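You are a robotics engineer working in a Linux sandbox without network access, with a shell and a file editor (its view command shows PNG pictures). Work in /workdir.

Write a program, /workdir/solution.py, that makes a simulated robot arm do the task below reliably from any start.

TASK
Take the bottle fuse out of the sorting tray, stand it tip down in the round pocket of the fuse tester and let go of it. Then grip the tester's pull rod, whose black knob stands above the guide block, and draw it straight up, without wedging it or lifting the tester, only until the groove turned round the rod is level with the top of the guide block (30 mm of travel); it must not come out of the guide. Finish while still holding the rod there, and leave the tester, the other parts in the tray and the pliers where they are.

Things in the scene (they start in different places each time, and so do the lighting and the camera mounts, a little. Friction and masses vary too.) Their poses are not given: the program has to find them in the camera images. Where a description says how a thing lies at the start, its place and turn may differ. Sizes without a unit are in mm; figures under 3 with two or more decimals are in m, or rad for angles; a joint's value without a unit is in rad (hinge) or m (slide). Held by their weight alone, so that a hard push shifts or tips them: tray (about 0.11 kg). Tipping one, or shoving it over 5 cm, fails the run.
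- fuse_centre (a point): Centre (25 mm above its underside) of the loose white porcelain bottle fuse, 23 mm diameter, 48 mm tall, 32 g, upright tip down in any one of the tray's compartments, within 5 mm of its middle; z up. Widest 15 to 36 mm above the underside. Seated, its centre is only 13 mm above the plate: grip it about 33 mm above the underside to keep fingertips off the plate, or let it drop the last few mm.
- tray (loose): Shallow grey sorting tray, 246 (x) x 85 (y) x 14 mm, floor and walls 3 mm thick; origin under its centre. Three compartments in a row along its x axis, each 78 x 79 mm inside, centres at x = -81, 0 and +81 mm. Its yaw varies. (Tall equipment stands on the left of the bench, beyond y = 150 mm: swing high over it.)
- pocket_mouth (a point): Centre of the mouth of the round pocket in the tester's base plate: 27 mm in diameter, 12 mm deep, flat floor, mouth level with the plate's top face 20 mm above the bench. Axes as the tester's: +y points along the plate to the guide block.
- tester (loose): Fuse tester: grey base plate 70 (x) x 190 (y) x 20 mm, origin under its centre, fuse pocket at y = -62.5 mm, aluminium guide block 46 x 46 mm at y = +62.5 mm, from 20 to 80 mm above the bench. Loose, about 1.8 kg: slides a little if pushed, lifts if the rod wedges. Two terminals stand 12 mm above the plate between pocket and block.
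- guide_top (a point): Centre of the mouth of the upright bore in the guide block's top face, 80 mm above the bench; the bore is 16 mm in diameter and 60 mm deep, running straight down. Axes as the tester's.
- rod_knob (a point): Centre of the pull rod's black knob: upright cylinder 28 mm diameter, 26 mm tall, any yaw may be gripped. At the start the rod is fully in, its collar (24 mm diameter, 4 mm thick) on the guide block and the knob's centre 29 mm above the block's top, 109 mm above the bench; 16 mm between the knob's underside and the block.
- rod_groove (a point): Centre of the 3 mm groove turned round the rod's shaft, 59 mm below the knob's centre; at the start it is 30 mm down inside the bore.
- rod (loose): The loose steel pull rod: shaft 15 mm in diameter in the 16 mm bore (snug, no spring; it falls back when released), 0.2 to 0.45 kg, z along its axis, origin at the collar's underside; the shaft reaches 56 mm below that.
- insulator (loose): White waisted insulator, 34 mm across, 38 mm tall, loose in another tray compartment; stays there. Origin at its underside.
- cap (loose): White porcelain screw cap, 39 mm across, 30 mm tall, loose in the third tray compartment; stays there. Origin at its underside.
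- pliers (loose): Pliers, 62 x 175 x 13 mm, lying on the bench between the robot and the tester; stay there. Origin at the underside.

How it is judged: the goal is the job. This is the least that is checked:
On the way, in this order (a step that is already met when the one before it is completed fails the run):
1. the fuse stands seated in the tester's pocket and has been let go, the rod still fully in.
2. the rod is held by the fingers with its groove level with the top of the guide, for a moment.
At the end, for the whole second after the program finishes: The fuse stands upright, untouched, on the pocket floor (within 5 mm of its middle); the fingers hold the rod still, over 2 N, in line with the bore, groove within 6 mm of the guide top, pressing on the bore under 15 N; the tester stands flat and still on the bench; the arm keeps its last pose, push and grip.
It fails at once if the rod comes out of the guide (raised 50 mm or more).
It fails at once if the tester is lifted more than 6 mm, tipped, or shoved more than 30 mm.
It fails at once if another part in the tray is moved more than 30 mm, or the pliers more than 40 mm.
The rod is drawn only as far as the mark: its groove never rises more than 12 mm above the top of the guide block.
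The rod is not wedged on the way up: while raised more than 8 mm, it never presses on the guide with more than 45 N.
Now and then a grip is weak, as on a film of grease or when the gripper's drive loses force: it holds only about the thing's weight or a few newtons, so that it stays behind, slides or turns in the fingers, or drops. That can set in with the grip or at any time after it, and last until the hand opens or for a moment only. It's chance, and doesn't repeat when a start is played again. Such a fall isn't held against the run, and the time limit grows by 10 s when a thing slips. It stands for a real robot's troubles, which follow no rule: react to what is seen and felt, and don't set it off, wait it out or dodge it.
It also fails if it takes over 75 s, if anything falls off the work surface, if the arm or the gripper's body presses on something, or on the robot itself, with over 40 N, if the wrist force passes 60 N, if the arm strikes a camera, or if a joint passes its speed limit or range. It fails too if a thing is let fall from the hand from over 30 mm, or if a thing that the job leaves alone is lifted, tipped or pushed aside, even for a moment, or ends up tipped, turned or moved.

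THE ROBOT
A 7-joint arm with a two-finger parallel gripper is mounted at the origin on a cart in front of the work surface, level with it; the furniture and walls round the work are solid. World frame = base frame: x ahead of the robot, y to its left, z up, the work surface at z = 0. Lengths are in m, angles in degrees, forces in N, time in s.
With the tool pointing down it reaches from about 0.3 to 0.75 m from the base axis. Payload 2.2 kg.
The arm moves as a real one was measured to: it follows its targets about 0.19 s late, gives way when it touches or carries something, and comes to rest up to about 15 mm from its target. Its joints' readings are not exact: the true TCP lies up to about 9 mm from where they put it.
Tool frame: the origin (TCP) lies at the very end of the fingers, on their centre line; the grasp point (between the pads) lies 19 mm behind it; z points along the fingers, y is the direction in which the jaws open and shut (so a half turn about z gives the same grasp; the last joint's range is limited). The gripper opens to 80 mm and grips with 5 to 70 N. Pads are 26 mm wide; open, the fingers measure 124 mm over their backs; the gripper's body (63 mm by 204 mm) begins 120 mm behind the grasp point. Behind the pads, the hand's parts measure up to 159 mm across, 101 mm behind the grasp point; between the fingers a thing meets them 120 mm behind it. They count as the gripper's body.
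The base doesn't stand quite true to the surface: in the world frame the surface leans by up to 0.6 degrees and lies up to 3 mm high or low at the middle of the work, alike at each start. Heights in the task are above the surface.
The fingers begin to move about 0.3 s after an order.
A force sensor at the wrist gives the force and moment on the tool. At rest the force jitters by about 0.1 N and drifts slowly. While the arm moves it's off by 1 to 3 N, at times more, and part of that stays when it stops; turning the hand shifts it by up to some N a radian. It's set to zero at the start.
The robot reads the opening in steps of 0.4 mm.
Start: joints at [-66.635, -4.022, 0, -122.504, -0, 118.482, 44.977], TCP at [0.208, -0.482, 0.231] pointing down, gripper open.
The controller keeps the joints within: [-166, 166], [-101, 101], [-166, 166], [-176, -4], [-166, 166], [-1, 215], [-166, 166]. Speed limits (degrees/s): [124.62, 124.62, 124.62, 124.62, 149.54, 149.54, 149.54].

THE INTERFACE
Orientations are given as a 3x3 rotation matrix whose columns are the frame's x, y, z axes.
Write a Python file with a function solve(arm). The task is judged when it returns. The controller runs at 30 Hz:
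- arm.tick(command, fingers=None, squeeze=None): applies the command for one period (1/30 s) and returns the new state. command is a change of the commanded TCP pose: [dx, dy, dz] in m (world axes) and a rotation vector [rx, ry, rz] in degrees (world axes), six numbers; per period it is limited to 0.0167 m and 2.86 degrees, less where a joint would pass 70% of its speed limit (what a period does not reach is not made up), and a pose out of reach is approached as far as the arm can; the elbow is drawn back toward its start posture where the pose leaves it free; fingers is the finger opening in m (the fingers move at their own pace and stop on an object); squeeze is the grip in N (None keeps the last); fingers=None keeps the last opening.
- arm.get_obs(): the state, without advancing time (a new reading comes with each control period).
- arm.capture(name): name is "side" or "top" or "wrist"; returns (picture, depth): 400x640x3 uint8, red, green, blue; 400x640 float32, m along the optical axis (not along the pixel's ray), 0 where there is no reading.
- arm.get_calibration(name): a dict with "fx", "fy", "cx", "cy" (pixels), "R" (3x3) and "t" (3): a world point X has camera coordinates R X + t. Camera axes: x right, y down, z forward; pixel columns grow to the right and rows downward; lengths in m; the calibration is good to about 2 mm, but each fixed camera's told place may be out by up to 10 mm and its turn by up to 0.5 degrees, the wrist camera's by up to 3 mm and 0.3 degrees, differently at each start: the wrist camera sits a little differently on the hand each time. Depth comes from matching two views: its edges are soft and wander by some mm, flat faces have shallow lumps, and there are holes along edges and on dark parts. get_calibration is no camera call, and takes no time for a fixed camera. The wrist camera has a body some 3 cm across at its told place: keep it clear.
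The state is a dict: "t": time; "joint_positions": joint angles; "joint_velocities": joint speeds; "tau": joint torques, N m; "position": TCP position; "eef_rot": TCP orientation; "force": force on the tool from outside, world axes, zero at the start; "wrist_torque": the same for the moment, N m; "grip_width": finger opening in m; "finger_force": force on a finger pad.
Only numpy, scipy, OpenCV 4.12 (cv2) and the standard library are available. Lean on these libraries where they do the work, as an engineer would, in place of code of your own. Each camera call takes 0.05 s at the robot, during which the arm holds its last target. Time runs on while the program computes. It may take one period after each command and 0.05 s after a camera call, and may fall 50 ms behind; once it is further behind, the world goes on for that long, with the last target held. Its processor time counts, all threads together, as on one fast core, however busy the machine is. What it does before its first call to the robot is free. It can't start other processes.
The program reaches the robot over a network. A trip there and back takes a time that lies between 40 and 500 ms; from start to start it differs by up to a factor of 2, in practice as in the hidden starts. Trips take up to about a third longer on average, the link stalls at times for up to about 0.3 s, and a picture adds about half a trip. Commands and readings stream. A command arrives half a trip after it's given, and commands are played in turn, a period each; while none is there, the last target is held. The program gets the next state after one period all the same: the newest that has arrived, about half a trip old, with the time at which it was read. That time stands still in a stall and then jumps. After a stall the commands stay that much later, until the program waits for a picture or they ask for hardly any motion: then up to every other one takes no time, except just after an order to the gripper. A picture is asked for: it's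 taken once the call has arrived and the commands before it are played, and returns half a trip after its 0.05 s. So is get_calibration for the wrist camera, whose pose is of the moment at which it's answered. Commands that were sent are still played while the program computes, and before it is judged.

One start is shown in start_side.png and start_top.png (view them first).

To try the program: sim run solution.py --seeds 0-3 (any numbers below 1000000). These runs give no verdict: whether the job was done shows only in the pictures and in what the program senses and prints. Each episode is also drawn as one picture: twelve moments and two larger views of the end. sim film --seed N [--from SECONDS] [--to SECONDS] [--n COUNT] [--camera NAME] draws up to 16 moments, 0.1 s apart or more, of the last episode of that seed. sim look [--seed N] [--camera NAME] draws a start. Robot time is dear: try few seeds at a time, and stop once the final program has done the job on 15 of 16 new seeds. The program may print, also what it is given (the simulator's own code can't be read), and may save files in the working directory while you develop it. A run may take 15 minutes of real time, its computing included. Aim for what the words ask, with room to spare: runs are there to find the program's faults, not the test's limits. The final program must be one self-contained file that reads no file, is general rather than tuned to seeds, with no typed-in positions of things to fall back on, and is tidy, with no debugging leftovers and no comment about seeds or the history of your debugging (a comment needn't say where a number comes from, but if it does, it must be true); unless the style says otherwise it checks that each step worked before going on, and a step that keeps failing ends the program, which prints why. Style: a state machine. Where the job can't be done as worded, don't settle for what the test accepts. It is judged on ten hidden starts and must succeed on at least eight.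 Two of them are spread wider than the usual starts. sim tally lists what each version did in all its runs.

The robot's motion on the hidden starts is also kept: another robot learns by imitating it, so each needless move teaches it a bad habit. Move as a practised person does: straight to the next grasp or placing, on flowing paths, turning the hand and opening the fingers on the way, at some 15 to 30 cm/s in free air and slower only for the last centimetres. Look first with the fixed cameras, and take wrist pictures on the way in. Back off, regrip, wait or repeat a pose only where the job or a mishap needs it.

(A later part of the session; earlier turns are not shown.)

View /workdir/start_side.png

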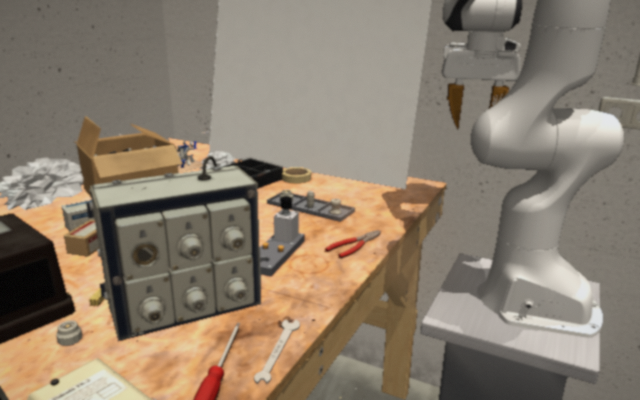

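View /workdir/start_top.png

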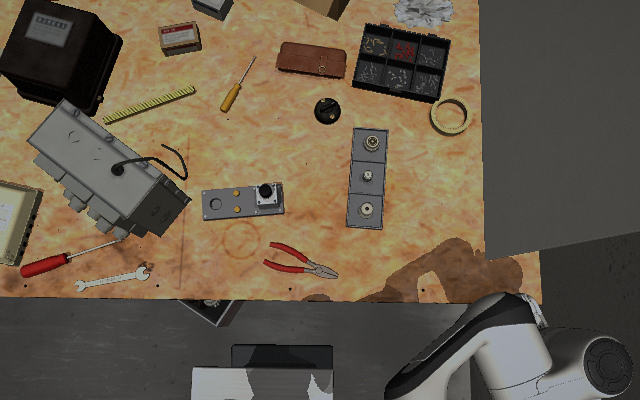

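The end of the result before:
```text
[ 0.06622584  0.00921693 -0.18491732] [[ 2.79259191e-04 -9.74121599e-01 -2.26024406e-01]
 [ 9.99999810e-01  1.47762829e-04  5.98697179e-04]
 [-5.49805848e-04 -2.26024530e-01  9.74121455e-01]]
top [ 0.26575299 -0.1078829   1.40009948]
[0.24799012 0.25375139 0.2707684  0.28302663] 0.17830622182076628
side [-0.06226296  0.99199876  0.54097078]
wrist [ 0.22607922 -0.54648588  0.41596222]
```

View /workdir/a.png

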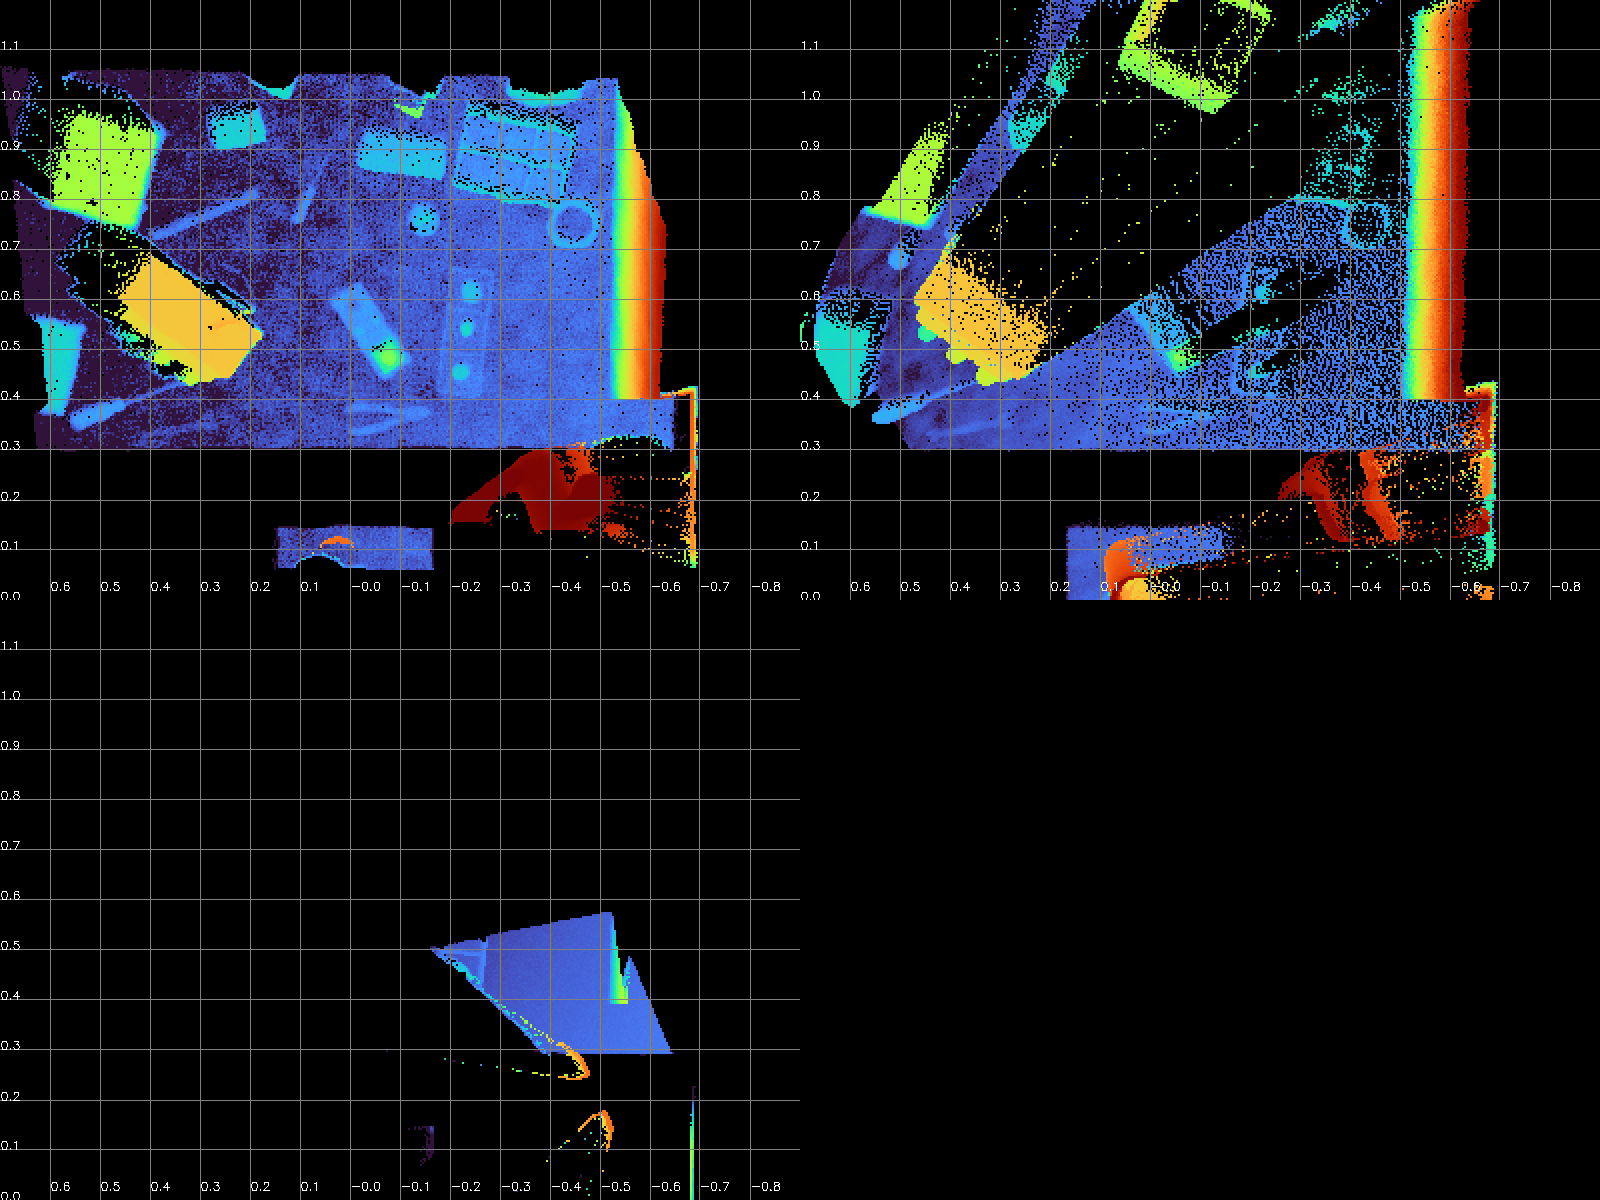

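```bash
cd /workdir; cat > top.py <<'E'
import numpy as np, cv2
from itertools import permutations
from scipy import ndimage
def cloud(depth, cal):
    v,u=np.mgrid[:depth.shape[0],:depth.shape[1]]
    P=np.stack([(u-cal['cx'])/cal['fx']*depth,(v-cal['cy'])/cal['fy']*depth,depth],-1)
    return (P-cal['t'])@cal['R']
def fit_plane(P,tols):
    A=np.c_[P[:,:2],np.ones(len(P))]
    c=np.array([0,0,np.median(P[:,2])])
    for tol in tols:
        k=np.abs(P[:,2]-A@c)<tol
        c=np.linalg.lstsq(A[k],P[k,2],rcond=None)[0]
    return c
CELL=.003; LO=np.array([.28,-.52]); HI=np.array([.80,.32])
def survey(im,dep,cal):
    P=cloud(dep,cal)[dep>0]
    P=P[np.all((P[:,:2]>LO)&(P[:,:2]<HI),1)]
    c=fit_plane(P[np.abs(P[:,2])<.04][::7],(.015,.008,.005,.004))
    P[:,2]-=P[:,:2]@c[:2]+c[2]
    ij=((P[:,:2]-LO)/CELL).astype(int)
    H=np.full(((HI-LO)/CELL).astype(int)+1,-1.,np.float32)
    np.maximum.at(H,tuple(ij.T),P[:,2])
    H=np.where(H<-.5,cv2.dilate(H,np.ones((3,3))),H).clip(0)
    H=cv2.medianBlur(H,3)
    def blobs(level):
        lab,n=ndimage.label(H>level)
        out=[]
        for k,s in enumerate(ndimage.find_objects(lab),1):
            m=lab[s]==k
            ij=np.argwhere(m)+[s[0].start,s[1].start]
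            out.append((LO+(ij.mean(0)+.5)*CELL,np.sqrt(m.sum()*4/np.pi)*CELL,np.percentile(H[s][m],90)))
        return out
    def at(xy): return ndimage.map_coordinates(H,np.moveaxis((xy-LO)/CELL-.5,-1,0),order=1)
    best=[]
    gx,gy=np.meshgrid(np.arange(-.048,.0481,.004),np.arange(-.17,-.034,.004))
    model=np.where((np.abs(gx)<.035)&(gy>-.1575),.02,0)
    model[np.hypot(gx,gy+.125)<.0135]=.008
    for xy,d,h in blobs(.06):
        if not(.035<d<.08 and h<.14): continue
        for a in np.radians(np.arange(0,360,1.5)):
            X=xy+np.stack([gx*np.cos(a)-gy*np.sin(a),gx*np.sin(a)+gy*np.cos(a)],-1)
            best.append((np.minimum(np.abs(at(X)-model),.02).mean(),a,xy))
    e,a,knob=min(best,key=lambda b:b[0])
    pocket=knob-.125*np.array([-np.sin(a),np.cos(a)])
    parts=[b for b in blobs(.022) if .012<b[1]<.055 and b[2]<.065]
    rows=[(abs(np.linalg.norm(p[0]-r[0])-.162)+2*np.linalg.norm((p[0]+r[0])/2-q[0]),p,q,r) for p,q,r in permutations(parts,3)]
    e2,*row=min(rows,key=lambda r:r[0])
    fuse=max(row,key=lambda b:b[2]-b[1])
    ax=row[2][0]-row[0][0]
    return dict(plane=c,knob=knob,pocket=pocket,fuse=fuse[0],tray_yaw=np.degrees(np.arctan(ax[1]/ax[0])),e=e,e2=e2,row=[np.round([b[1],b[2]],4) for b in row],n=len(parts))
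if __name__=='__main__':
    import pickle,time
    np.set_printoptions(precision=4,suppress=True)
    for k in range(6):
        d=pickle.load(open(f'data/s{k}.pkl','rb'))
        (im,dep),c=d['top'];t=time.time()
        print(survey(im,dep,c),time.time()-t)
E
python3 top.py
```

```text
{'plane': array([-0.0011, -0.0134,  0.0031]), 'knob': array([ 0.4872, -0.076 ]), 'pocket': array([ 0.592 , -0.0079]), 'fuse': array([ 0.5433, -0.2345]), 'tray_yaw': np.float64(-7.073470152241125), 'e': np.float64(0.002896979235304406), 'e2': np.float64(0.017042600481171552), 'row': [array([0.033 , 0.0404]), array([0.0281, 0.05  ]), array([0.0377, 0.0342])], 'n': 13} 0.06135106086730957
{'plane': array([-0.0037, -0.0083,  0.0057]), 'knob': array([ 0.4741, -0.1097]), 'pocket': array([ 0.5824, -0.0472]), 'fuse': array([ 0.3552, -0.2937]), 'tray_yaw': np.float64(6.136513939919107), 'e': np.float64(0.003214770143659847), 'e2': np.float64(0.015939969089173237), 'row': [array([0.0256, 0.0507]), array([0.031 , 0.0399]), array([0.0345, 0.0313])], 'n': 7} 0.047068119049072266
{'plane': array([-0.0027, -0.0025, -0.0021]), 'knob': array([ 0.5933, -0.0588]), 'pocket': array([0.5122, 0.0362]), 'fuse': array([ 0.4526, -0.2207]), 'tray_yaw': np.float64(-3.015050909627274), 'e': np.float64(0.002766469541746782), 'e2': np.float64(0.008659116143475403), 'row': [array([0.0258, 0.0498]), array([0.0349, 0.0326]), array([0.0319, 0.0409])], 'n': 7} 0.05942058563232422
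{'plane': array([ 0.0041, -0.0052,  0.0083]), 'knob': array([ 0.4896, -0.0055]), 'pocket': array([ 0.5251, -0.1254]), 'fuse': array([ 0.5457, -0.2627]), 'tray_yaw': np.float64(18.26419384394472), 'e': np.float64(0.002992768348116305), 'e2': np.float64(0.01928049095288753), 'row': [array([0.0297, 0.0411]), array([0.0244, 0.0481]), array([0.0345, 0.0307])], 'n': 10} 0.04767942428588867
{'plane': array([-0.0003, -0.0081, -0.0035]), 'knob': array([0.6042, 0.0697]), 'pocket': array([0.4888, 0.0218]), 'fuse': array([ 0.5691, -0.3996]), 'tray_yaw': np.float64(-10.395680024109485), 'e': np.float64(0.0026656212611648944), 'e2': np.float64(0.017544113157248784), 'row': [array([0.035 , 0.0342]), array([0.0326, 0.0407]), array([0.0273, 0.0488])], 'n': 10} 0.04826474189758301
{'plane': array([-0.0037, -0.0079, -0.0056]), 'knob': array([ 0.5478, -0.076 ]), 'pocket': array([ 0.6339, -0.1667]), 'fuse': array([ 0.5961, -0.2909]), 'tray_yaw': np.float64(6.6804401355385625), 'e': np.float64(0.003424114273691969), 'e2': np.float64(0.015547849211564341), 'row': [array([0.0361, 0.0336]), array([0.0277, 0.0497]), array([0.0333, 0.0415])], 'n': 12} 0.05072307586669922
```

```bash
cd /workdir; sed '/^if __name__/,$d' top.py > exp1.py; cat >> exp1.py <<'E'
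import pickle,os
from scipy.spatial.transform import Rotation as Rot
def down(yaw): 
    a=np.radians(yaw); return np.array([[np.cos(a),np.sin(a),0],[np.sin(a),-np.cos(a),0],[0,0,-1]])
def solve(arm):
    s=arm.get_obs(); log=[];pics=[]
    cal=arm.get_calibration('top'); S=survey(*arm.capture('top'),cal); print(S)
    wc=arm.get_calibration('wrist'); s0=arm.get_obs()
    st=dict(p=s['position'].copy(),R=s['eef_rot'].copy())
    def step(p,R,**k):
        s=arm.tick(np.r_[p-st['p'],Rot.from_matrix(R@st['R'].T).as_rotvec(degrees=True)],**k)
        st.update(p=p,R=R); log.append((p,R,s)); return s
    def go(p,R,T,hold=0,**k):
        p0,R0=st['p'],st['R'];rv=Rot.from_matrix(R@R0.T).as_rotvec();n=int(T*30)
        for i in range(1,n+1):
            u=i/n;u=u*u*(3-2*u)
            step(p0+(p-p0)*u,Rot.from_rotvec(rv*u).as_matrix()@R0,**k)
        for i in range(int(hold*30)): step(p,R)
    def pic(n):
        a=arm.get_obs();im=arm.capture('wrist');b=arm.get_obs();c=arm.get_calibration('wrist');d=arm.get_obs()
        pics.append((n,im,a,b,c,d)); print(n,a['t'],b['t'],d['t'],(b['position']-st['p'])*1000,Rot.from_matrix(b['eef_rot']@st['R'].T).as_rotvec(degrees=True))
    R=down(S['tray_yaw'])
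    go(np.r_[S['fuse'],.15],R,2.2,.8,fingers=.05);pic('f15')
    go(np.r_[S['fuse'],.085],R,.7,.8);pic('f08')
    for d in ([.01,0,0],[-.01,0,0],[0,.01,0],[0,-.01,0],[0,0,.01],[0,0,-.01]):
        go(st['p']+d,R,.8,.3)
    go(np.r_[S['fuse'],.17],R,.7)
    go(np.r_[S['pocket'],.17],R,1.4,.8);pic('p17')
    go(np.r_[S['pocket'],.10],R,.7,.8);pic('p10')
    go(np.r_[S['pocket'],.06],R,.7,.8);pic('p06')
    go(np.r_[S['pocket'],.16],R,.8)
    go(np.r_[S['knob'],.16],R,1,.8);pic('k16')
    pickle.dump(dict(S=S,log=log,pics=pics,wc=wc,s0=s0),open('data/e%d.pkl'%int(S['fuse'][0]*1e4),'wb'))
E
sim run exp1.py --seeds 2-3; ls data
```

```text
seed 2: ran (23.37 s)
  peaks (forces smoothed over 0.04 s; joint_speed as a share of its limit): {'wrist_N': 1.29, 'joint_speed': 0.19}
  printed:
    {'plane': array([ 0.00414375, -0.00516313,  0.00828025]), 'knob': array([ 0.48959091, -0.00551091]), 'pocket': array([ 0.52509283, -0.12536338]), 'fuse': array([ 0.54573077, -0.26269231]), 'tray_yaw': np.float64(18.26419384394472), 'e': np.float64(0.002992768348116305), 'e2': np.float64(0.01928049095288753), 'row': [array([0.0297, 0.0411]), array([0.0244, 0.0481]), array([0.0345, 0.0307])], 'n': 10}
    f15 3.3083 3.5 3.5833 [-4.88797066  4.83588246 -1.39824788] [ 0.37061135  0.1441423  -0.93744377]
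    f08 5.0917 5.4 5.4833 [-1.96743046  1.92231562 -2.25697029] [ 0.35808686  0.75717185 -0.78789299]
    p17 14.9833 15.1833 15.275 [ 1.43664991 -5.5150114  -3.7139033 ] [-0.66942342  1.32993412  1.17001487]
    p10 16.775 17.0833 17.175 [-3.34916056 -3.05056609 -1.80068784] [-0.43653845  1.01176763  1.16655601]
    p06 18.675 18.9083 19.1417 [-3.25114732 -2.63124649 -0.33618442] [-0.34023414  0.93150249  1.17852665]
    k16 21.7417 21.9333 22.0083 [ 3.51492418 -5.3875477  -3.7854458 ] [-0.89586069  0.89108759  1.116098  ]
seed 3: ran (23.07 s)
  peaks (forces smoothed over 0.04 s; joint_speed as a share of its limit): {'wrist_N': 1.28, 'joint_speed': 0.23}
  printed:
    {'plane': array([-0.00105708, -0.01338622,  0.00309831]), 'knob': array([ 0.48721119, -0.07597292]), 'pocket': array([ 0.59204501, -0.00789304]), 'fuse': array([ 0.54332609, -0.2345    ]), 'tray_yaw': np.float64(-7.073470152241125), 'e': np.float64(0.002896979235304406), 'e2': np.float64(0.017042600481171552), 'row': [array([0.033 , 0.0404]), array([0.0281, 0.05  ]), array([0.0377, 0.0342])], 'n': 13}
    f15 3.225 3.4167 3.525 [-5.82377686  4.89905024 -1.3744198 ] [ 0.42998457  0.30786011 -0.96045081]
    f08 5.0167 5.2083 5.3 [-2.10037388  2.70910476 -2.22960598] [ 0.53769121  0.76067753 -0.8800756 ]
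    p17 14.8 15.2 15.2833 [-1.84073732 -1.7197907  -5.09864063] [-0.16099319 -0.15691744  0.75880679]
    p10 16.7833 16.975 17.0667 [-2.99066976 -1.70527533 -2.49291456] [-0.07426428  0.98646865  0.73815092]
    p06 18.5667 18.75 18.8417 [-3.16908401 -2.29290708 -0.79866792] [-0.24266915  0.9339919   0.75789272]
    k16 21.4417 21.65 21.725 [ 1.0660472  -3.24653731 -3.37300619] [-0.9425179   1.42401123 -0.50598717]
seed 2 drawn, picture: /workdir/pics/film_8_2.png
seed 3 drawn, picture: /workdir/pics/film_8_3.png
2 run
e5433.pkl
e5457.pkl
s0.pkl
s1.pkl
s2.pkl
s3.pkl
s4.pkl
s5.pkl
```

```bash
cd /workdir; python3 -c "import matplotlib" ; cat > v3.py <<'E'
import pickle,numpy as np,cv2,sys
from top import cloud
from scipy.spatial.transform import Rotation as Rot
np.set_printoptions(precision=1,suppress=True,linewidth=200)
d=pickle.load(open(sys.argv[1],'rb'))
rows=[]
for n,(im,dep),a,b,c,e in d['pics']:
    W=cloud(dep,c)
    z=cv2.applyColorMap(np.clip((W[...,2]+.01)/(.14 if n[0]=='k' else .07)*255,0,255).astype(np.uint8),cv2.COLORMAP_TURBO); z[dep==0]=0
    rows.append(np.hstack([im[:,80:600,::-1],z[:,80:600]]))
cv2.imwrite('a.png',np.vstack([np.hstack(rows[i:i+2]) for i in (0,2,4)]))
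for i,(p,R,s) in enumerate(d['log']):
    if i%4==0 and i<420: print('%.2f'%s['t'],p*1000,(s['position']-p)*1000,Rot.from_matrix(s['eef_rot']@R.T).as_rotvec(degrees=True),s['force'],round(s['grip_width']*1000,1))
E
python3 v3.py data/e5457.pkl
```

View /workdir/a.png

```text
0.34 [ 208.5 -481.9  231. ] [-0.3 -0.1  0. ] [ 0.   0.  -0.1] [-0.1 -0.1  0. ] 80.4
0.47 [ 213.8 -478.4  229.7] [-5.5 -3.6  1.3] [ 0.   0.  -1.4] [0. 0. 0.] 80.4
0.60 [ 225.4 -470.9  226.9] [-16.9 -11.    4.1] [-0.   0.  -4.3] [-0.5 -0.1 -0. ] 80.4
0.74 [ 242.4 -459.8  222.9] [-29.9 -19.8   7.7] [ 0.   0.1 -7.9] [-0.8 -0.6 -0. ] 79.0
0.88 [ 263.9 -445.9  217.7] [-40.2 -26.   10.2] [  0.3   0.3 -10.7] [ 0.5 -1.   1.1] 66.4
1.01 [ 289.  -429.5  211.7] [-49.7 -31.1  12.6] [  0.6   0.6 -13.2] [-0.6  0.2  1.1] 54.2
1.14 [ 316.9 -411.5  205. ] [-56.  -35.   14.6] [  0.6   0.7 -15.1] [-0.8 -1.3  1.4] 50.3
1.28 [ 346.5 -392.2  197.9] [-59.2 -36.4  16.1] [  0.4   0.8 -16. ] [-0.1 -1.9 -0.2] 49.9
1.41 [ 377.  -372.4  190.5] [-64.2 -38.6  17.9] [  0.3   0.8 -17.3] [ 0.6 -1.7 -1.9] 49.9
1.54 [ 407.5 -352.5  183.2] [-65.8 -38.5  18.6] [  0.1   0.8 -17.6] [-0.   1.9 -2. ] 49.9
1.68 [ 437.2 -333.3  176.1] [-64.6 -34.6  16.9] [  0.1   0.6 -17.1] [ 0.5  0.2 -0.9] 49.9
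1.81 [ 465.  -315.2  169.4] [-66.1 -31.1  15.3] [  0.2   0.5 -17. ] [ 0.7  2.2 -1.6] 49.9
1.95 [ 490.1 -298.9  163.4] [-61.2 -24.3  13.9] [  0.5   0.2 -15.6] [-2.2  1.5  0. ] 49.9
2.08 [ 511.6 -284.9  158.2] [-57.6 -20.5  13.7] [  0.7   0.1 -14.5] [ 1.2  1.4 -1.2] 49.9
2.20 [ 528.6 -273.8  154.1] [-52.5 -16.7  12.6] [  0.7   0.1 -13. ] [-0.3  3.  -1.1] 49.9
2.34 [ 540.2 -266.3  151.3] [-41.8 -10.    9.7] [  0.7   0.1 -10. ] [0.  1.9 0.1] 49.9
2.48 [ 545.5 -262.8  150.1] [-29.2  -2.5   6.2] [ 0.8  0.1 -6.9] [-0.9  1.5 -0.1] 49.9
2.60 [ 545.7 -262.7  150. ] [-16.5   4.6   2.6] [ 0.8  0.1 -3.8] [0.1 2.1 0.3] 49.9
2.75 [ 545.7 -262.7  150. ] [-7.   9.5 -0.4] [ 1.  -0.  -1.8] [-0.   2.6 -0.7] 49.9
2.88 [ 545.7 -262.7  150. ] [-4.5  9.2 -1.3] [ 1.  -0.1 -1.3] [-0.8  2.1 -0.2] 49.9
3.00 [ 545.7 -262.7  150. ] [-4.5  7.3 -1.3] [ 0.8 -0.1 -1.2] [-0.4  1.5  0.1] 49.9
3.14 [ 545.7 -262.7  150. ] [-4.7  5.8 -1.1] [ 0.7 -0.  -1.1] [-0.5  1.4  0.1] 49.9
3.27 [ 545.7 -262.7  150. ] [-4.8  5.3 -1.2] [ 0.6  0.  -1. ] [-0.5  1.7 -0.1] 49.9
3.68 [ 545.7 -262.7  146.4] [-4.9  4.6  2.1] [ 0.3  0.2 -0.9] [-0.4  1.5  0.2] 49.9
3.83 [ 545.7 -262.7  133.1] [-5.   4.4 15.3] [ 0.3  0.2 -0.9] [-0.4  1.8  0.4] 49.9
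3.95 [ 545.7 -262.7  115.2] [-5.5  4.2 31.6] [ 0.3  0.3 -0.9] [-0.2  2.   1. ] 49.9
4.08 [ 545.7 -262.7   97.9] [-3.9  3.6 40.8] [ 0.3  0.3 -0.9] [0.  0.9 0.8] 49.9
4.22 [ 545.7 -262.7   86.7] [-2.1  3.4 34.7] [ 0.5  0.3 -0.9] [-0.5  2.   0.4] 49.9
4.33 [ 545.7 -262.7   85. ] [-1.8  3.7 20.9] [ 0.7  0.4 -1. ] [ 0.4  1.9 -0.6] 49.9
4.48 [ 545.7 -262.7   85. ] [-1.8  4.   4. ] [ 0.9  0.5 -1. ] [-1.3  2.3 -0. ] 49.9
4.62 [ 545.7 -262.7   85. ] [-1.8  3.8 -1.6] [ 0.9  0.6 -1. ] [-0.4  1.4  0.1] 49.9
4.73 [ 545.7 -262.7   85. ] [-1.6  3.5 -1.9] [ 0.8  0.6 -1. ] [-0.2  1.7  0.3] 49.9
4.73 [ 545.7 -262.7   85. ] [-1.6  3.5 -1.9] [ 0.8  0.6 -1. ] [-0.2  1.7  0.3] 49.9
5.01 [ 545.7 -262.7   85. ] [-1.5  2.9 -2. ] [ 0.6  0.7 -0.9] [-0.4  1.6  0. ] 49.9
5.56 [ 545.9 -262.7   85. ] [-2.2  1.8 -2.3] [ 0.3  0.8 -0.8] [-0.6  1.9  0.3] 49.9
5.67 [ 547.3 -262.7   85. ] [-3.6  1.9 -2.3] [ 0.3  0.8 -0.8] [-0.5  1.8  0.2] 49.9
5.80 [ 549.5 -262.7   85. ] [-5.8  1.6 -2.4] [ 0.3  0.8 -0.7] [-0.4  1.7  0.2] 49.9
5.95 [ 552.  -262.7   85. ] [-8.2  1.7 -2.4] [ 0.2  0.8 -0.7] [-0.7  1.7  0.1] 49.9
6.08 [ 554.2 -262.7   85. ] [-10.    2.2  -2.4] [ 0.1  0.8 -0.6] [-0.9  1.7  0.1] 49.9
6.20 [ 555.5 -262.7   85. ] [-10.5   2.6  -2. ] [ 0.   0.8 -0.5] [-0.3  2.  -0.2] 49.9
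6.35 [ 555.7 -262.7   85. ] [-9.   2.6 -0.7] [-0.1  0.7 -0.4] [-0.5  2.3  0. ] 49.9
6.48 [ 555.7 -262.7   85. ] [-7.7  2.4  0.2] [-0.3  0.6 -0.4] [-0.5  1.9  0.2] 49.9
6.62 [ 555.7 -262.7   85. ] [-7.3  2.1  0.5] [-0.3  0.6 -0.3] [-0.7  1.5 -0.2] 49.9
6.75 [ 554.6 -262.7   85. ] [-6.4  1.7  0.4] [-0.4  0.6 -0.3] [-0.4  1.8 -0.1] 49.9
6.88 [ 552.6 -262.7   85. ] [-4.5  1.5  0.3] [-0.5  0.7 -0.4] [-0.4  1.7  0.1] 49.9
7.01 [ 550.1 -262.7   85. ] [-2.2  1.1  0.2] [-0.5  0.7 -0.4] [-0.3  1.8 -0. ] 49.9
7.15 [ 547.8 -262.7   85. ] [-0.4  0.2  0.2] [-0.6  0.7 -0.4] [-0.2  1.8  0.3] 49.9
7.28 [ 546.2 -262.7   85. ] [ 0.7 -0.9  0.1] [-0.6  0.8 -0.4] [-0.7  1.6  0.4] 49.9
7.42 [ 545.7 -262.7   85. ] [ 0.6 -2.1  0.1] [-0.7  0.8 -0.4] [-0.4  1.7 -0. ] 49.9
7.56 [ 545.7 -262.7   85. ] [-0. -3. -0.] [-0.7  0.8 -0.4] [-0.4  1.8  0.1] 49.9
7.67 [ 545.7 -262.7   85. ] [-0.4 -3.2 -0.2] [-0.7  0.8 -0.4] [-0.4  1.7  0.1] 49.9
7.81 [ 545.7 -262.    85. ] [-0.4 -3.9 -0.3] [-0.7  0.9 -0.4] [-0.6  1.8 -0. ] 49.9
7.95 [ 545.7 -260.1   85. ] [-0.4 -5.6 -0.3] [-0.7  0.9 -0.4] [-0.6  1.8 -0. ] 49.9
8.08 [ 545.7 -257.7   85. ] [-0.3 -7.5 -0.5] [-0.7  0.9 -0.4] [-0.6  1.9  0.3] 49.9
8.22 [ 545.7 -255.3   85. ] [-0.1 -8.4 -0.9] [-0.6  0.9 -0.3] [-0.7  1.5  0. ] 49.9
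8.35 [ 545.7 -253.4   85. ] [ 0.1 -8.  -1.5] [-0.6  1.  -0.2] [-0.4  1.8  0.1] 49.9
8.47 [ 545.7 -252.7   85. ] [ 0.4 -6.4 -2.1] [-0.5  1.   0. ] [0.2 1.1 0.3] 49.9
8.62 [ 545.7 -252.7   85. ] [ 0.6 -4.3 -2.7] [-0.5  1.1  0.2] [-0.6  1.5 -0.4] 49.9
8.75 [ 545.7 -252.7   85. ] [ 0.7 -3.3 -3. ] [-0.4  1.1  0.2] [-0.3  1.6 -0.2] 49.9
8.88 [ 545.7 -253.1   85. ] [ 0.6 -2.8 -3. ] [-0.4  1.2  0.2] [-0.5  1.5  0. ] 49.9
9.01 [ 545.7 -254.7   85. ] [ 0.5 -1.4 -3.1] [-0.5  1.2  0.2] [-0.6  1.6  0.1] 49.9
9.15 [ 545.7 -257.1   85. ] [ 0.3  0.5 -3.1] [-0.5  1.2  0.1] [-0.2  1.4 -0.1] 49.9
9.28 [ 545.7 -259.5   85. ] [-0.2  2.  -3.1] [-0.5  1.2 -0. ] [-0.3  1.5 -0.1] 49.9
9.42 [ 545.7 -261.6   85. ] [-1.   2.3 -3.1] [-0.5  1.2 -0.2] [-0.7  1.9  0.2] 49.9
9.54 [ 545.7 -262.6   85. ] [-1.8  1.6 -3.1] [-0.6  1.2 -0.3] [-0.3  1.5 -0.3] 49.9
9.62 [ 545.7 -262.7   85. ] [-2.3  0.6 -3.1] [-0.6  1.2 -0.4] [-0.6  1.6 -0.2] 49.9
9.82 [ 545.7 -262.7   85. ] [-3.1 -1.2 -3.1] [-0.6  1.2 -0.4] [-0.6  1.6 -0.3] 49.9
9.95 [ 545.7 -262.7   85.2] [-3.2 -1.4 -3.3] [-0.6  1.2 -0.4] [-0.5  1.9 -0.1] 49.9
10.08 [ 545.7 -262.7   86.6] [-3.2 -1.4 -4.7] [-0.6  1.2 -0.4] [-0.4  1.8  0.1] 49.9
10.22 [ 545.7 -262.7   88.8] [-3.2 -1.4 -6.9] [-0.6  1.2 -0.4] [-0.5  1.8  0. ] 49.9
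10.35 [ 545.7 -262.7   91.2] [-3.2 -1.5 -9.4] [-0.6  1.2 -0.4] [-0.5  1.8 -0.1] 49.9
10.48 [ 545.7 -262.7   93.4] [ -3.2  -1.6 -11.4] [-0.6  1.2 -0.4] [-0.7  1.8 -0.3] 49.9
10.62 [ 545.7 -262.7   94.8] [ -2.7  -1.9 -11.4] [-0.6  1.1 -0.4] [-0.3  1.8 -0.4] 49.9
10.74 [ 545.7 -262.7   95. ] [-2.  -2.3 -9.5] [-0.7  0.9 -0.4] [-0.2  1.9 -0.1] 49.9
10.88 [ 545.7 -262.7   95. ] [-1.2 -2.7 -7.4] [-0.8  0.7 -0.4] [-0.8  1.5  0.2] 49.9
11.02 [ 545.7 -262.7   94.9] [-0.9 -2.9 -6.4] [-0.8  0.6 -0.4] [-0.6  1.6 -0. ] 49.9
11.15 [ 545.7 -262.7   93.9] [-0.8 -2.9 -5.3] [-0.8  0.6 -0.4] [-0.5  1.6 -0.2] 49.9
11.28 [ 545.7 -262.7   91.8] [-0.8 -2.8 -3.2] [-0.8  0.6 -0.4] [-0.5  1.7 -0.1] 49.9
11.42 [ 545.7 -262.7   89.4] [-0.8 -2.9 -0.7] [-0.8  0.6 -0.4] [-0.3  1.7 -0.1] 49.9
11.55 [ 545.7 -262.7   87.1] [-0.8 -2.9  1.6] [-0.8  0.6 -0.4] [-0.5  1.6 -0. ] 49.9
11.68 [ 545.7 -262.7   85.4] [-0.8 -2.9  3.2] [-0.8  0.6 -0.4] [-0.5  1.5 -0.2] 49.9
11.82 [ 545.7 -262.7   85. ] [-0.9 -2.8  3.5] [-0.8  0.6 -0.4] [-0.4  1.5  0.2] 49.9
11.95 [ 545.7 -262.7   85. ] [-1.3 -2.6  2.7] [-0.8  0.7 -0.4] [-0.4  1.6  0.5] 49.9
12.08 [ 545.7 -262.7   85. ] [-1.7 -2.4  1.8] [-0.7  0.8 -0.4] [-0.3  1.8 -0. ] 49.9
12.22 [ 545.7 -262.7   93.1] [-1.8 -2.4 -6.6] [-0.7  0.8 -0.4] [-0.3  1.6  0. ] 49.9
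12.34 [ 545.7 -262.7  112.6] [ -1.8  -2.4 -26.1] [-0.7  0.8 -0.4] [-0.4  1.7 -0. ] 49.9
12.48 [ 545.7 -262.7  136.5] [ -1.5  -2.6 -49.2] [-0.8  0.7 -0.4] [-0.4  1.1 -0.9] 49.9
12.62 [ 545.7 -262.7  157.8] [  0.5  -3.8 -61. ] [-1.   0.4 -0.4] [-0.1  0.4 -0.9] 49.9
12.75 [ 545.7 -262.7  169.4] [  1.8  -5.  -51. ] [-1.1  0.3 -0.5] [1.  1.9 0.5] 49.9
12.88 [ 545.4 -260.7  170. ] [  2.8  -7.5 -25.9] [-1.2  0.1 -0.5] [-0.5  3.   1.2] 49.9
13.02 [ 544.2 -252.5  170. ] [  3.9 -15.3  -7.6] [-1.4 -0.1 -0.5] [-0.4  1.9  1.4] 49.9
13.15 [ 542.2 -239.4  170. ] [  5.4 -26.9  -2.2] [-1.4 -0.2 -0.4] [-0.3  1.3  0.7] 49.9
13.28 [ 539.7 -222.7  170. ] [  8.9 -39.3  -2.9] [-1.3 -0.  -0.1] [-0.4  2.2  0.4] 49.9
13.41 [ 536.9 -203.8  170. ] [ 12.2 -48.2  -5.2] [-1.   0.2  0.6] [-0.7  1.1 -0.5] 49.9
13.55 [ 533.9 -184.2  170. ] [ 13.6 -51.2  -6.8] [-0.8  0.6  1. ] [-0.8  1.6 -0.5] 49.9
13.67 [ 531.1 -165.4  170. ] [ 14.3 -52.9  -6.6] [-0.6  0.9  1.1] [-0.6  0.8  0.2] 49.9
13.82 [ 528.6 -148.7  170. ] [ 12.9 -45.9  -5.4] [-0.5  1.2  1.2] [-0.5  1.1 -0.4] 49.9
13.96 [ 526.6 -135.5  170. ] [ 10.9 -37.8  -4.4] [-0.4  1.4  1.2] [-0.6  2.3  0.7] 49.9
14.08 [ 525.4 -127.4  170. ] [  9.  -29.6  -4.1] [-0.5  1.4  1.3] [ 0.2  1.6 -0.2] 49.9
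14.20 [ 525.1 -125.4  170. ] [  6.7 -19.1  -4. ] [-0.5  1.4  1.3] [-0.8  1.5  0.3] 49.9
14.34 [ 525.1 -125.4  170. ] [ 4.  -9.  -3.8] [-0.6  1.4  1.3] [-0.1  2.5 -0.8] 49.9
14.48 [ 525.1 -125.4  170. ] [ 2.3 -5.3 -3.6] [-0.6  1.4  1.2] [-0.8  1.8  0.1] 49.9
14.62 [ 525.1 -125.4  170. ] [ 1.6 -5.1 -3.5] [-0.7  1.3  1.2] [-0.6  1.6  0.1] 49.9
14.76 [ 525.1 -125.4  170. ] [ 1.5 -5.1 -3.6] [-0.7  1.3  1.2] [-0.4  1.7 -0. ] 49.9
14.88 [ 525.1 -125.4  170. ] [ 1.5 -5.1 -3.7] [-0.7  1.3  1.2] [-0.5  1.7 -0.1] 49.9
Traceback (most recent call last):
  File "<string>", line 1, in <module>
    import matplotlib
ModuleNotFoundError: No module named 'matplotlib'
```

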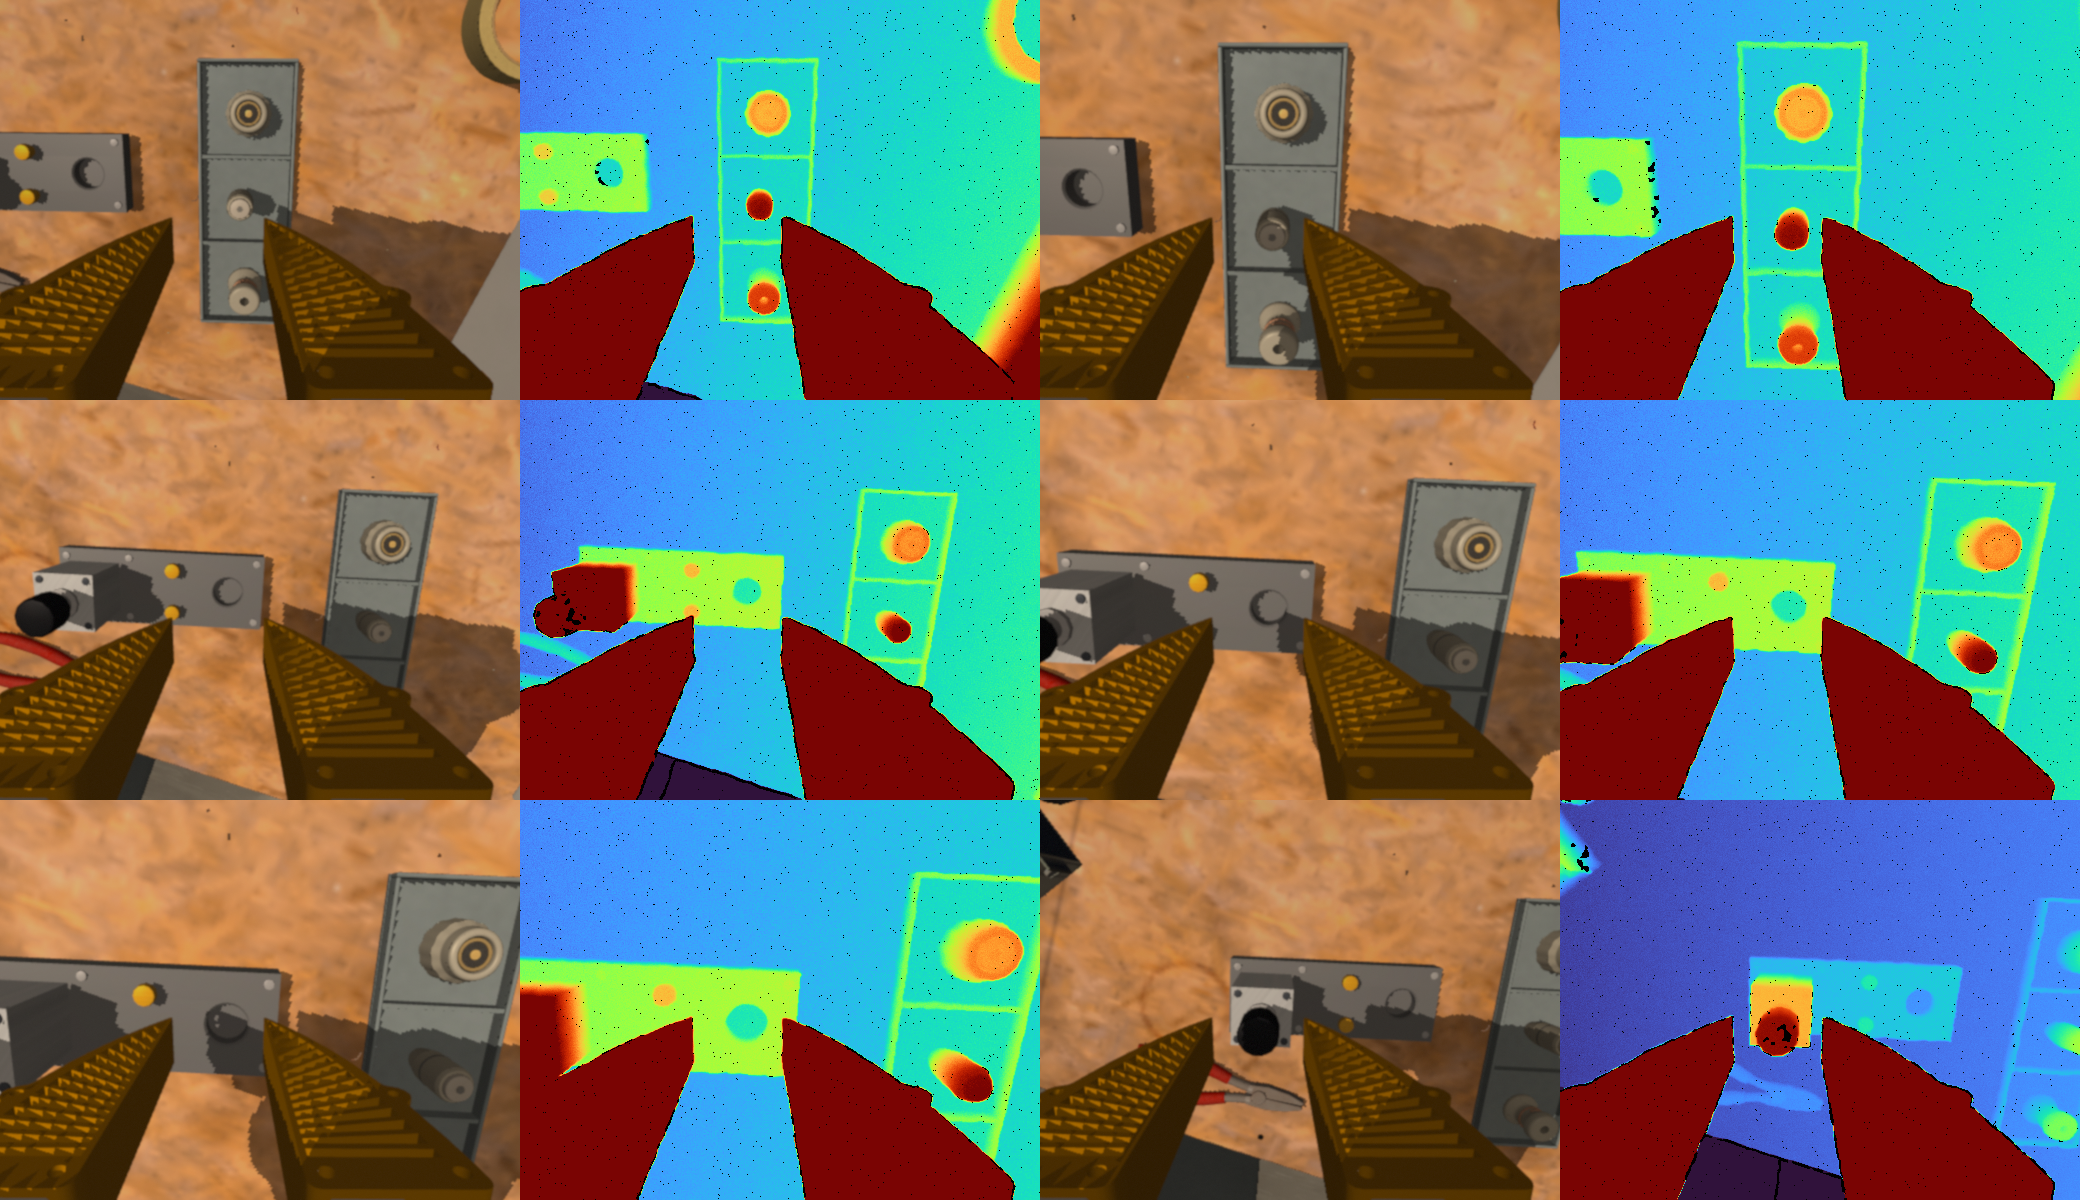

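```bash
cd /workdir; cat > v4.py <<'E'
import pickle,numpy as np,cv2,sys
from top import cloud,fit_plane
from scipy import ndimage
np.set_printoptions(precision=1,suppress=True,linewidth=200)
crops=[]
for f in ('e5457','e5433'):
  d=pickle.load(open(f'data/{f}.pkl','rb'));S=d['S']
  print(f,S['fuse']*1000,S['pocket']*1000,S['knob']*1000)
  for n,(im,dep),a,b,c,e in d['pics']:
    W=cloud(dep,c); P=W[(dep>.15)]
    P=P[(np.abs(P[:,2])<.03)&(P[:,0]>.31)&(P[:,1]>-.5)]
    pl=fit_plane(P[::5],(.012,.006,.003,.002,.0015))
    h=W[...,2]-W[...,:2]@pl[:2]-pl[2]
    r=h[(dep>0)&(np.abs(h)<.003)]
    print(n,'tilt',np.degrees(pl[:2]).round(2).tolist(),'z',round((b['position'][:2]@pl[:2]+pl[2])*1000,1),'sd',round(r.std()*1000,2),end=' ')
    if n[0]=='f':
        m=(dep>0)&(np.linalg.norm(W[...,:2]-S['fuse'],axis=-1)<.03)&(h>.044)&(h<.06)
        print('fuse',W[m].mean(0)*1000,np.percentile(h[m],[50,90])*1000,end='')
        rr=np.linalg.norm(W[...,:2]-W[m].mean(0)[:2],axis=-1)
        print([round(np.median(rr[(dep>0)&(rr<.016)&(np.abs(h-z)<.001)])*1000,1) for z in np.arange(.006,.053,.004)],end='')
    if n[0]=='p':
        rr=np.linalg.norm(W[...,:2]-S['pocket'],axis=-1)
        m=(dep>0)&(rr<.028)&(h<.014)&(h>.004)
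        print('pocket',W[m].mean(0)*1000,np.median(h[m])*1000,np.median(h[(rr<.03)&(h>.014)&(h<.03)])*1000,end='')
    if n[0]=='k':
        m=(dep>0)&(np.linalg.norm(W[...,:2]-S['knob'],axis=-1)<.03)&(h>.115)&(h<.13)
        print('knob',W[m].mean(0)*1000,np.median(h[m])*1000,end='')
    print()
    T=(W-e['position'])@e['eef_rot']
    for sg in (1,-1):
        out=[]
        for z in (-.003,-.01,-.02,-.03,-.05):
            m=(dep>0)&(np.abs(T[...,2]-z)<.002)&(T[...,1]*sg>0.01)&(np.abs(T[...,0])<.03)&(np.abs(T[...,1])<.07)
            if m.sum()>3: out.append((np.array([np.percentile(T[m][:,0],2),np.percentile(T[m][:,0],98),np.percentile(T[m][:,1]*sg,10),np.percentile(T[m][:,1]*sg,98)])*1000))
        if n in('f08','p10'):print('   ',sg,*out)
    if n in('f08','k16'): crops.append(cv2.resize(im[180:300,230:410,::-1],None,fx=5,fy=5,interpolation=cv2.INTER_CUBIC))
cv2.imwrite('a.png',np.vstack([np.hstack(crops[:2]),np.hstack(crops[2:])]))
E
python3 v4.py 2>&1 | grep -v -i -e warn -e 'ret =' -e 'return _'| sed 's/np.float64//g'
```

View /workdir/a.png

```text
e5457 [ 545.7 -262.7] [ 525.1 -125.4] [489.6  -5.5]
f15 tilt [-0.08, -1.88] z 7.6 sd 0.91 fuse [ 537.4 -272.1   57.1] [49.7 51.3][(11.2), (10.2), (8.5), (8.7), (8.9), (8.6), (9.3), (10.0), (10.2), (10.3), (8.9), (6.0)]
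f08 tilt [-0.01, -1.76] z 7.6 sd 0.94 fuse [ 538.8 -269.8   56.8] [49.7 51.1][(10.3), (9.5), (7.3), (8.3), (8.9), (8.8), (9.0), (9.4), (9.3), (9.4), (8.6), (5.8)]
    1 [-12.7  10.6  24.3  47.1] [-10.2  10.8  24.2  48.3] [-17.1  11.   24.1  43.6] [-14.   11.   24.2  48.7] [-12.9  11.   24.2  55.2]
    -1 [-17.5  10.8  25.1  56.5] [-14.2  10.6  24.9  41.2] [-14.7  10.7  24.9  42.5] [-12.3  11.   24.9  47.7] [-13.5  11.4  25.   51.8]
p17 tilt [0.2, -1.73] z 6.5 sd 0.87 pocket [ 518.2 -135.2   15.2] 8.342910489854354 19.89453292078853
p10 tilt [0.24, -1.58] z 6.1 sd 0.87 pocket [ 518.9 -133.7   14.8] 8.222435386190542 19.852938775189255
    1 [-16.1  10.7  24.6  36.6] [-15.7  10.9  24.   42.7] [-17.7  11.   24.1  46.8] [-22.4  11.   24.1  52.6] [-11.6  11.   24.3  50.9]
    -1 [-14.3  10.3  25.1  38.2] [-13.9  10.7  25.   39.2] [-15.1  10.8  24.9  42. ] [-13.4  11.   25.   49.4] [-13.6  11.4  25.1  52.5]
p06 tilt [0.27, -1.5] z 6.0 sd 0.91 pocket [ 518.5 -132.7   14.7] 8.199416592810389 19.910628506738835
k16 tilt [0.42, -1.59] z 5.1 sd 0.9 knob [482.9 -11.4 126.2] 121.56012338925767
e5433 [ 543.3 -234.5] [592.   -7.9] [487.2 -76. ]
f15 tilt [-0.14, -1.57] z 8.3 sd 0.91 fuse [ 543.2 -229.9   57.5] [49.8 51.2][(10.4), (11.5), (10.7), (9.8), (10.0), (9.8), (9.8), (9.7), (9.6), (9.9), (9.2), (6.1)]
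f08 tilt [-0.07, -1.44] z 8.4 sd 0.95 fuse [ 544.6 -228.9   57.4] [49.7 51.3][(10.9), (10.4), (9.2), (9.4), (9.7), (9.8), (9.6), (9.8), (9.7), (9.6), (8.8), (6.0)]
    1 [-27.3  12.8  24.4  50.9] [-11.7  13.1  23.9  37.5] [-6.9 13.1 23.9 38.6] [-11.4  12.9  23.8  46.8] [-13.3  13.5  23.9  50.6]
    -1 [-24.5  12.6  26.1  59.3] [-19.1  13.   25.6  50.5] [-11.2  13.   25.5  45.2] [-11.   13.1  25.5  55.7] [-12.8  13.2  25.4  52.2]
p17 tilt [0.32, -1.43] z 6.7 sd 0.89 pocket [593.   -4.9  15.2] 8.139818594043192 19.953023956982854
p10 tilt [0.32, -1.33] z 6.7 sd 0.9 pocket [592.4  -3.   15.1] 8.190381148783286 19.919440551200235
    1 [-20.7  12.8  24.4  43.4] [-10.2  13.1  24.   61.1] [-13.   13.   23.9  38.4] [-11.8  13.1  24.   53.6] [-13.5  13.3  24.   50.2]
    -1 [-22.   12.6  26.   52.5] [-16.8  13.1  25.6  33.4] [-14.2  12.8  25.5  63.1] [-11.9  12.9  25.4  46.7] [-11.   13.3  25.4  52.5]
p06 tilt [0.3, -1.24] z 6.7 sd 0.88 pocket [592.3  -2.   15.2] 8.170488454671231 19.912242028924997
k16 tilt [0.19, -1.34] z 6.6 sd 0.91 knob [490.8 -72.8 128. ] 121.87649662488737
```

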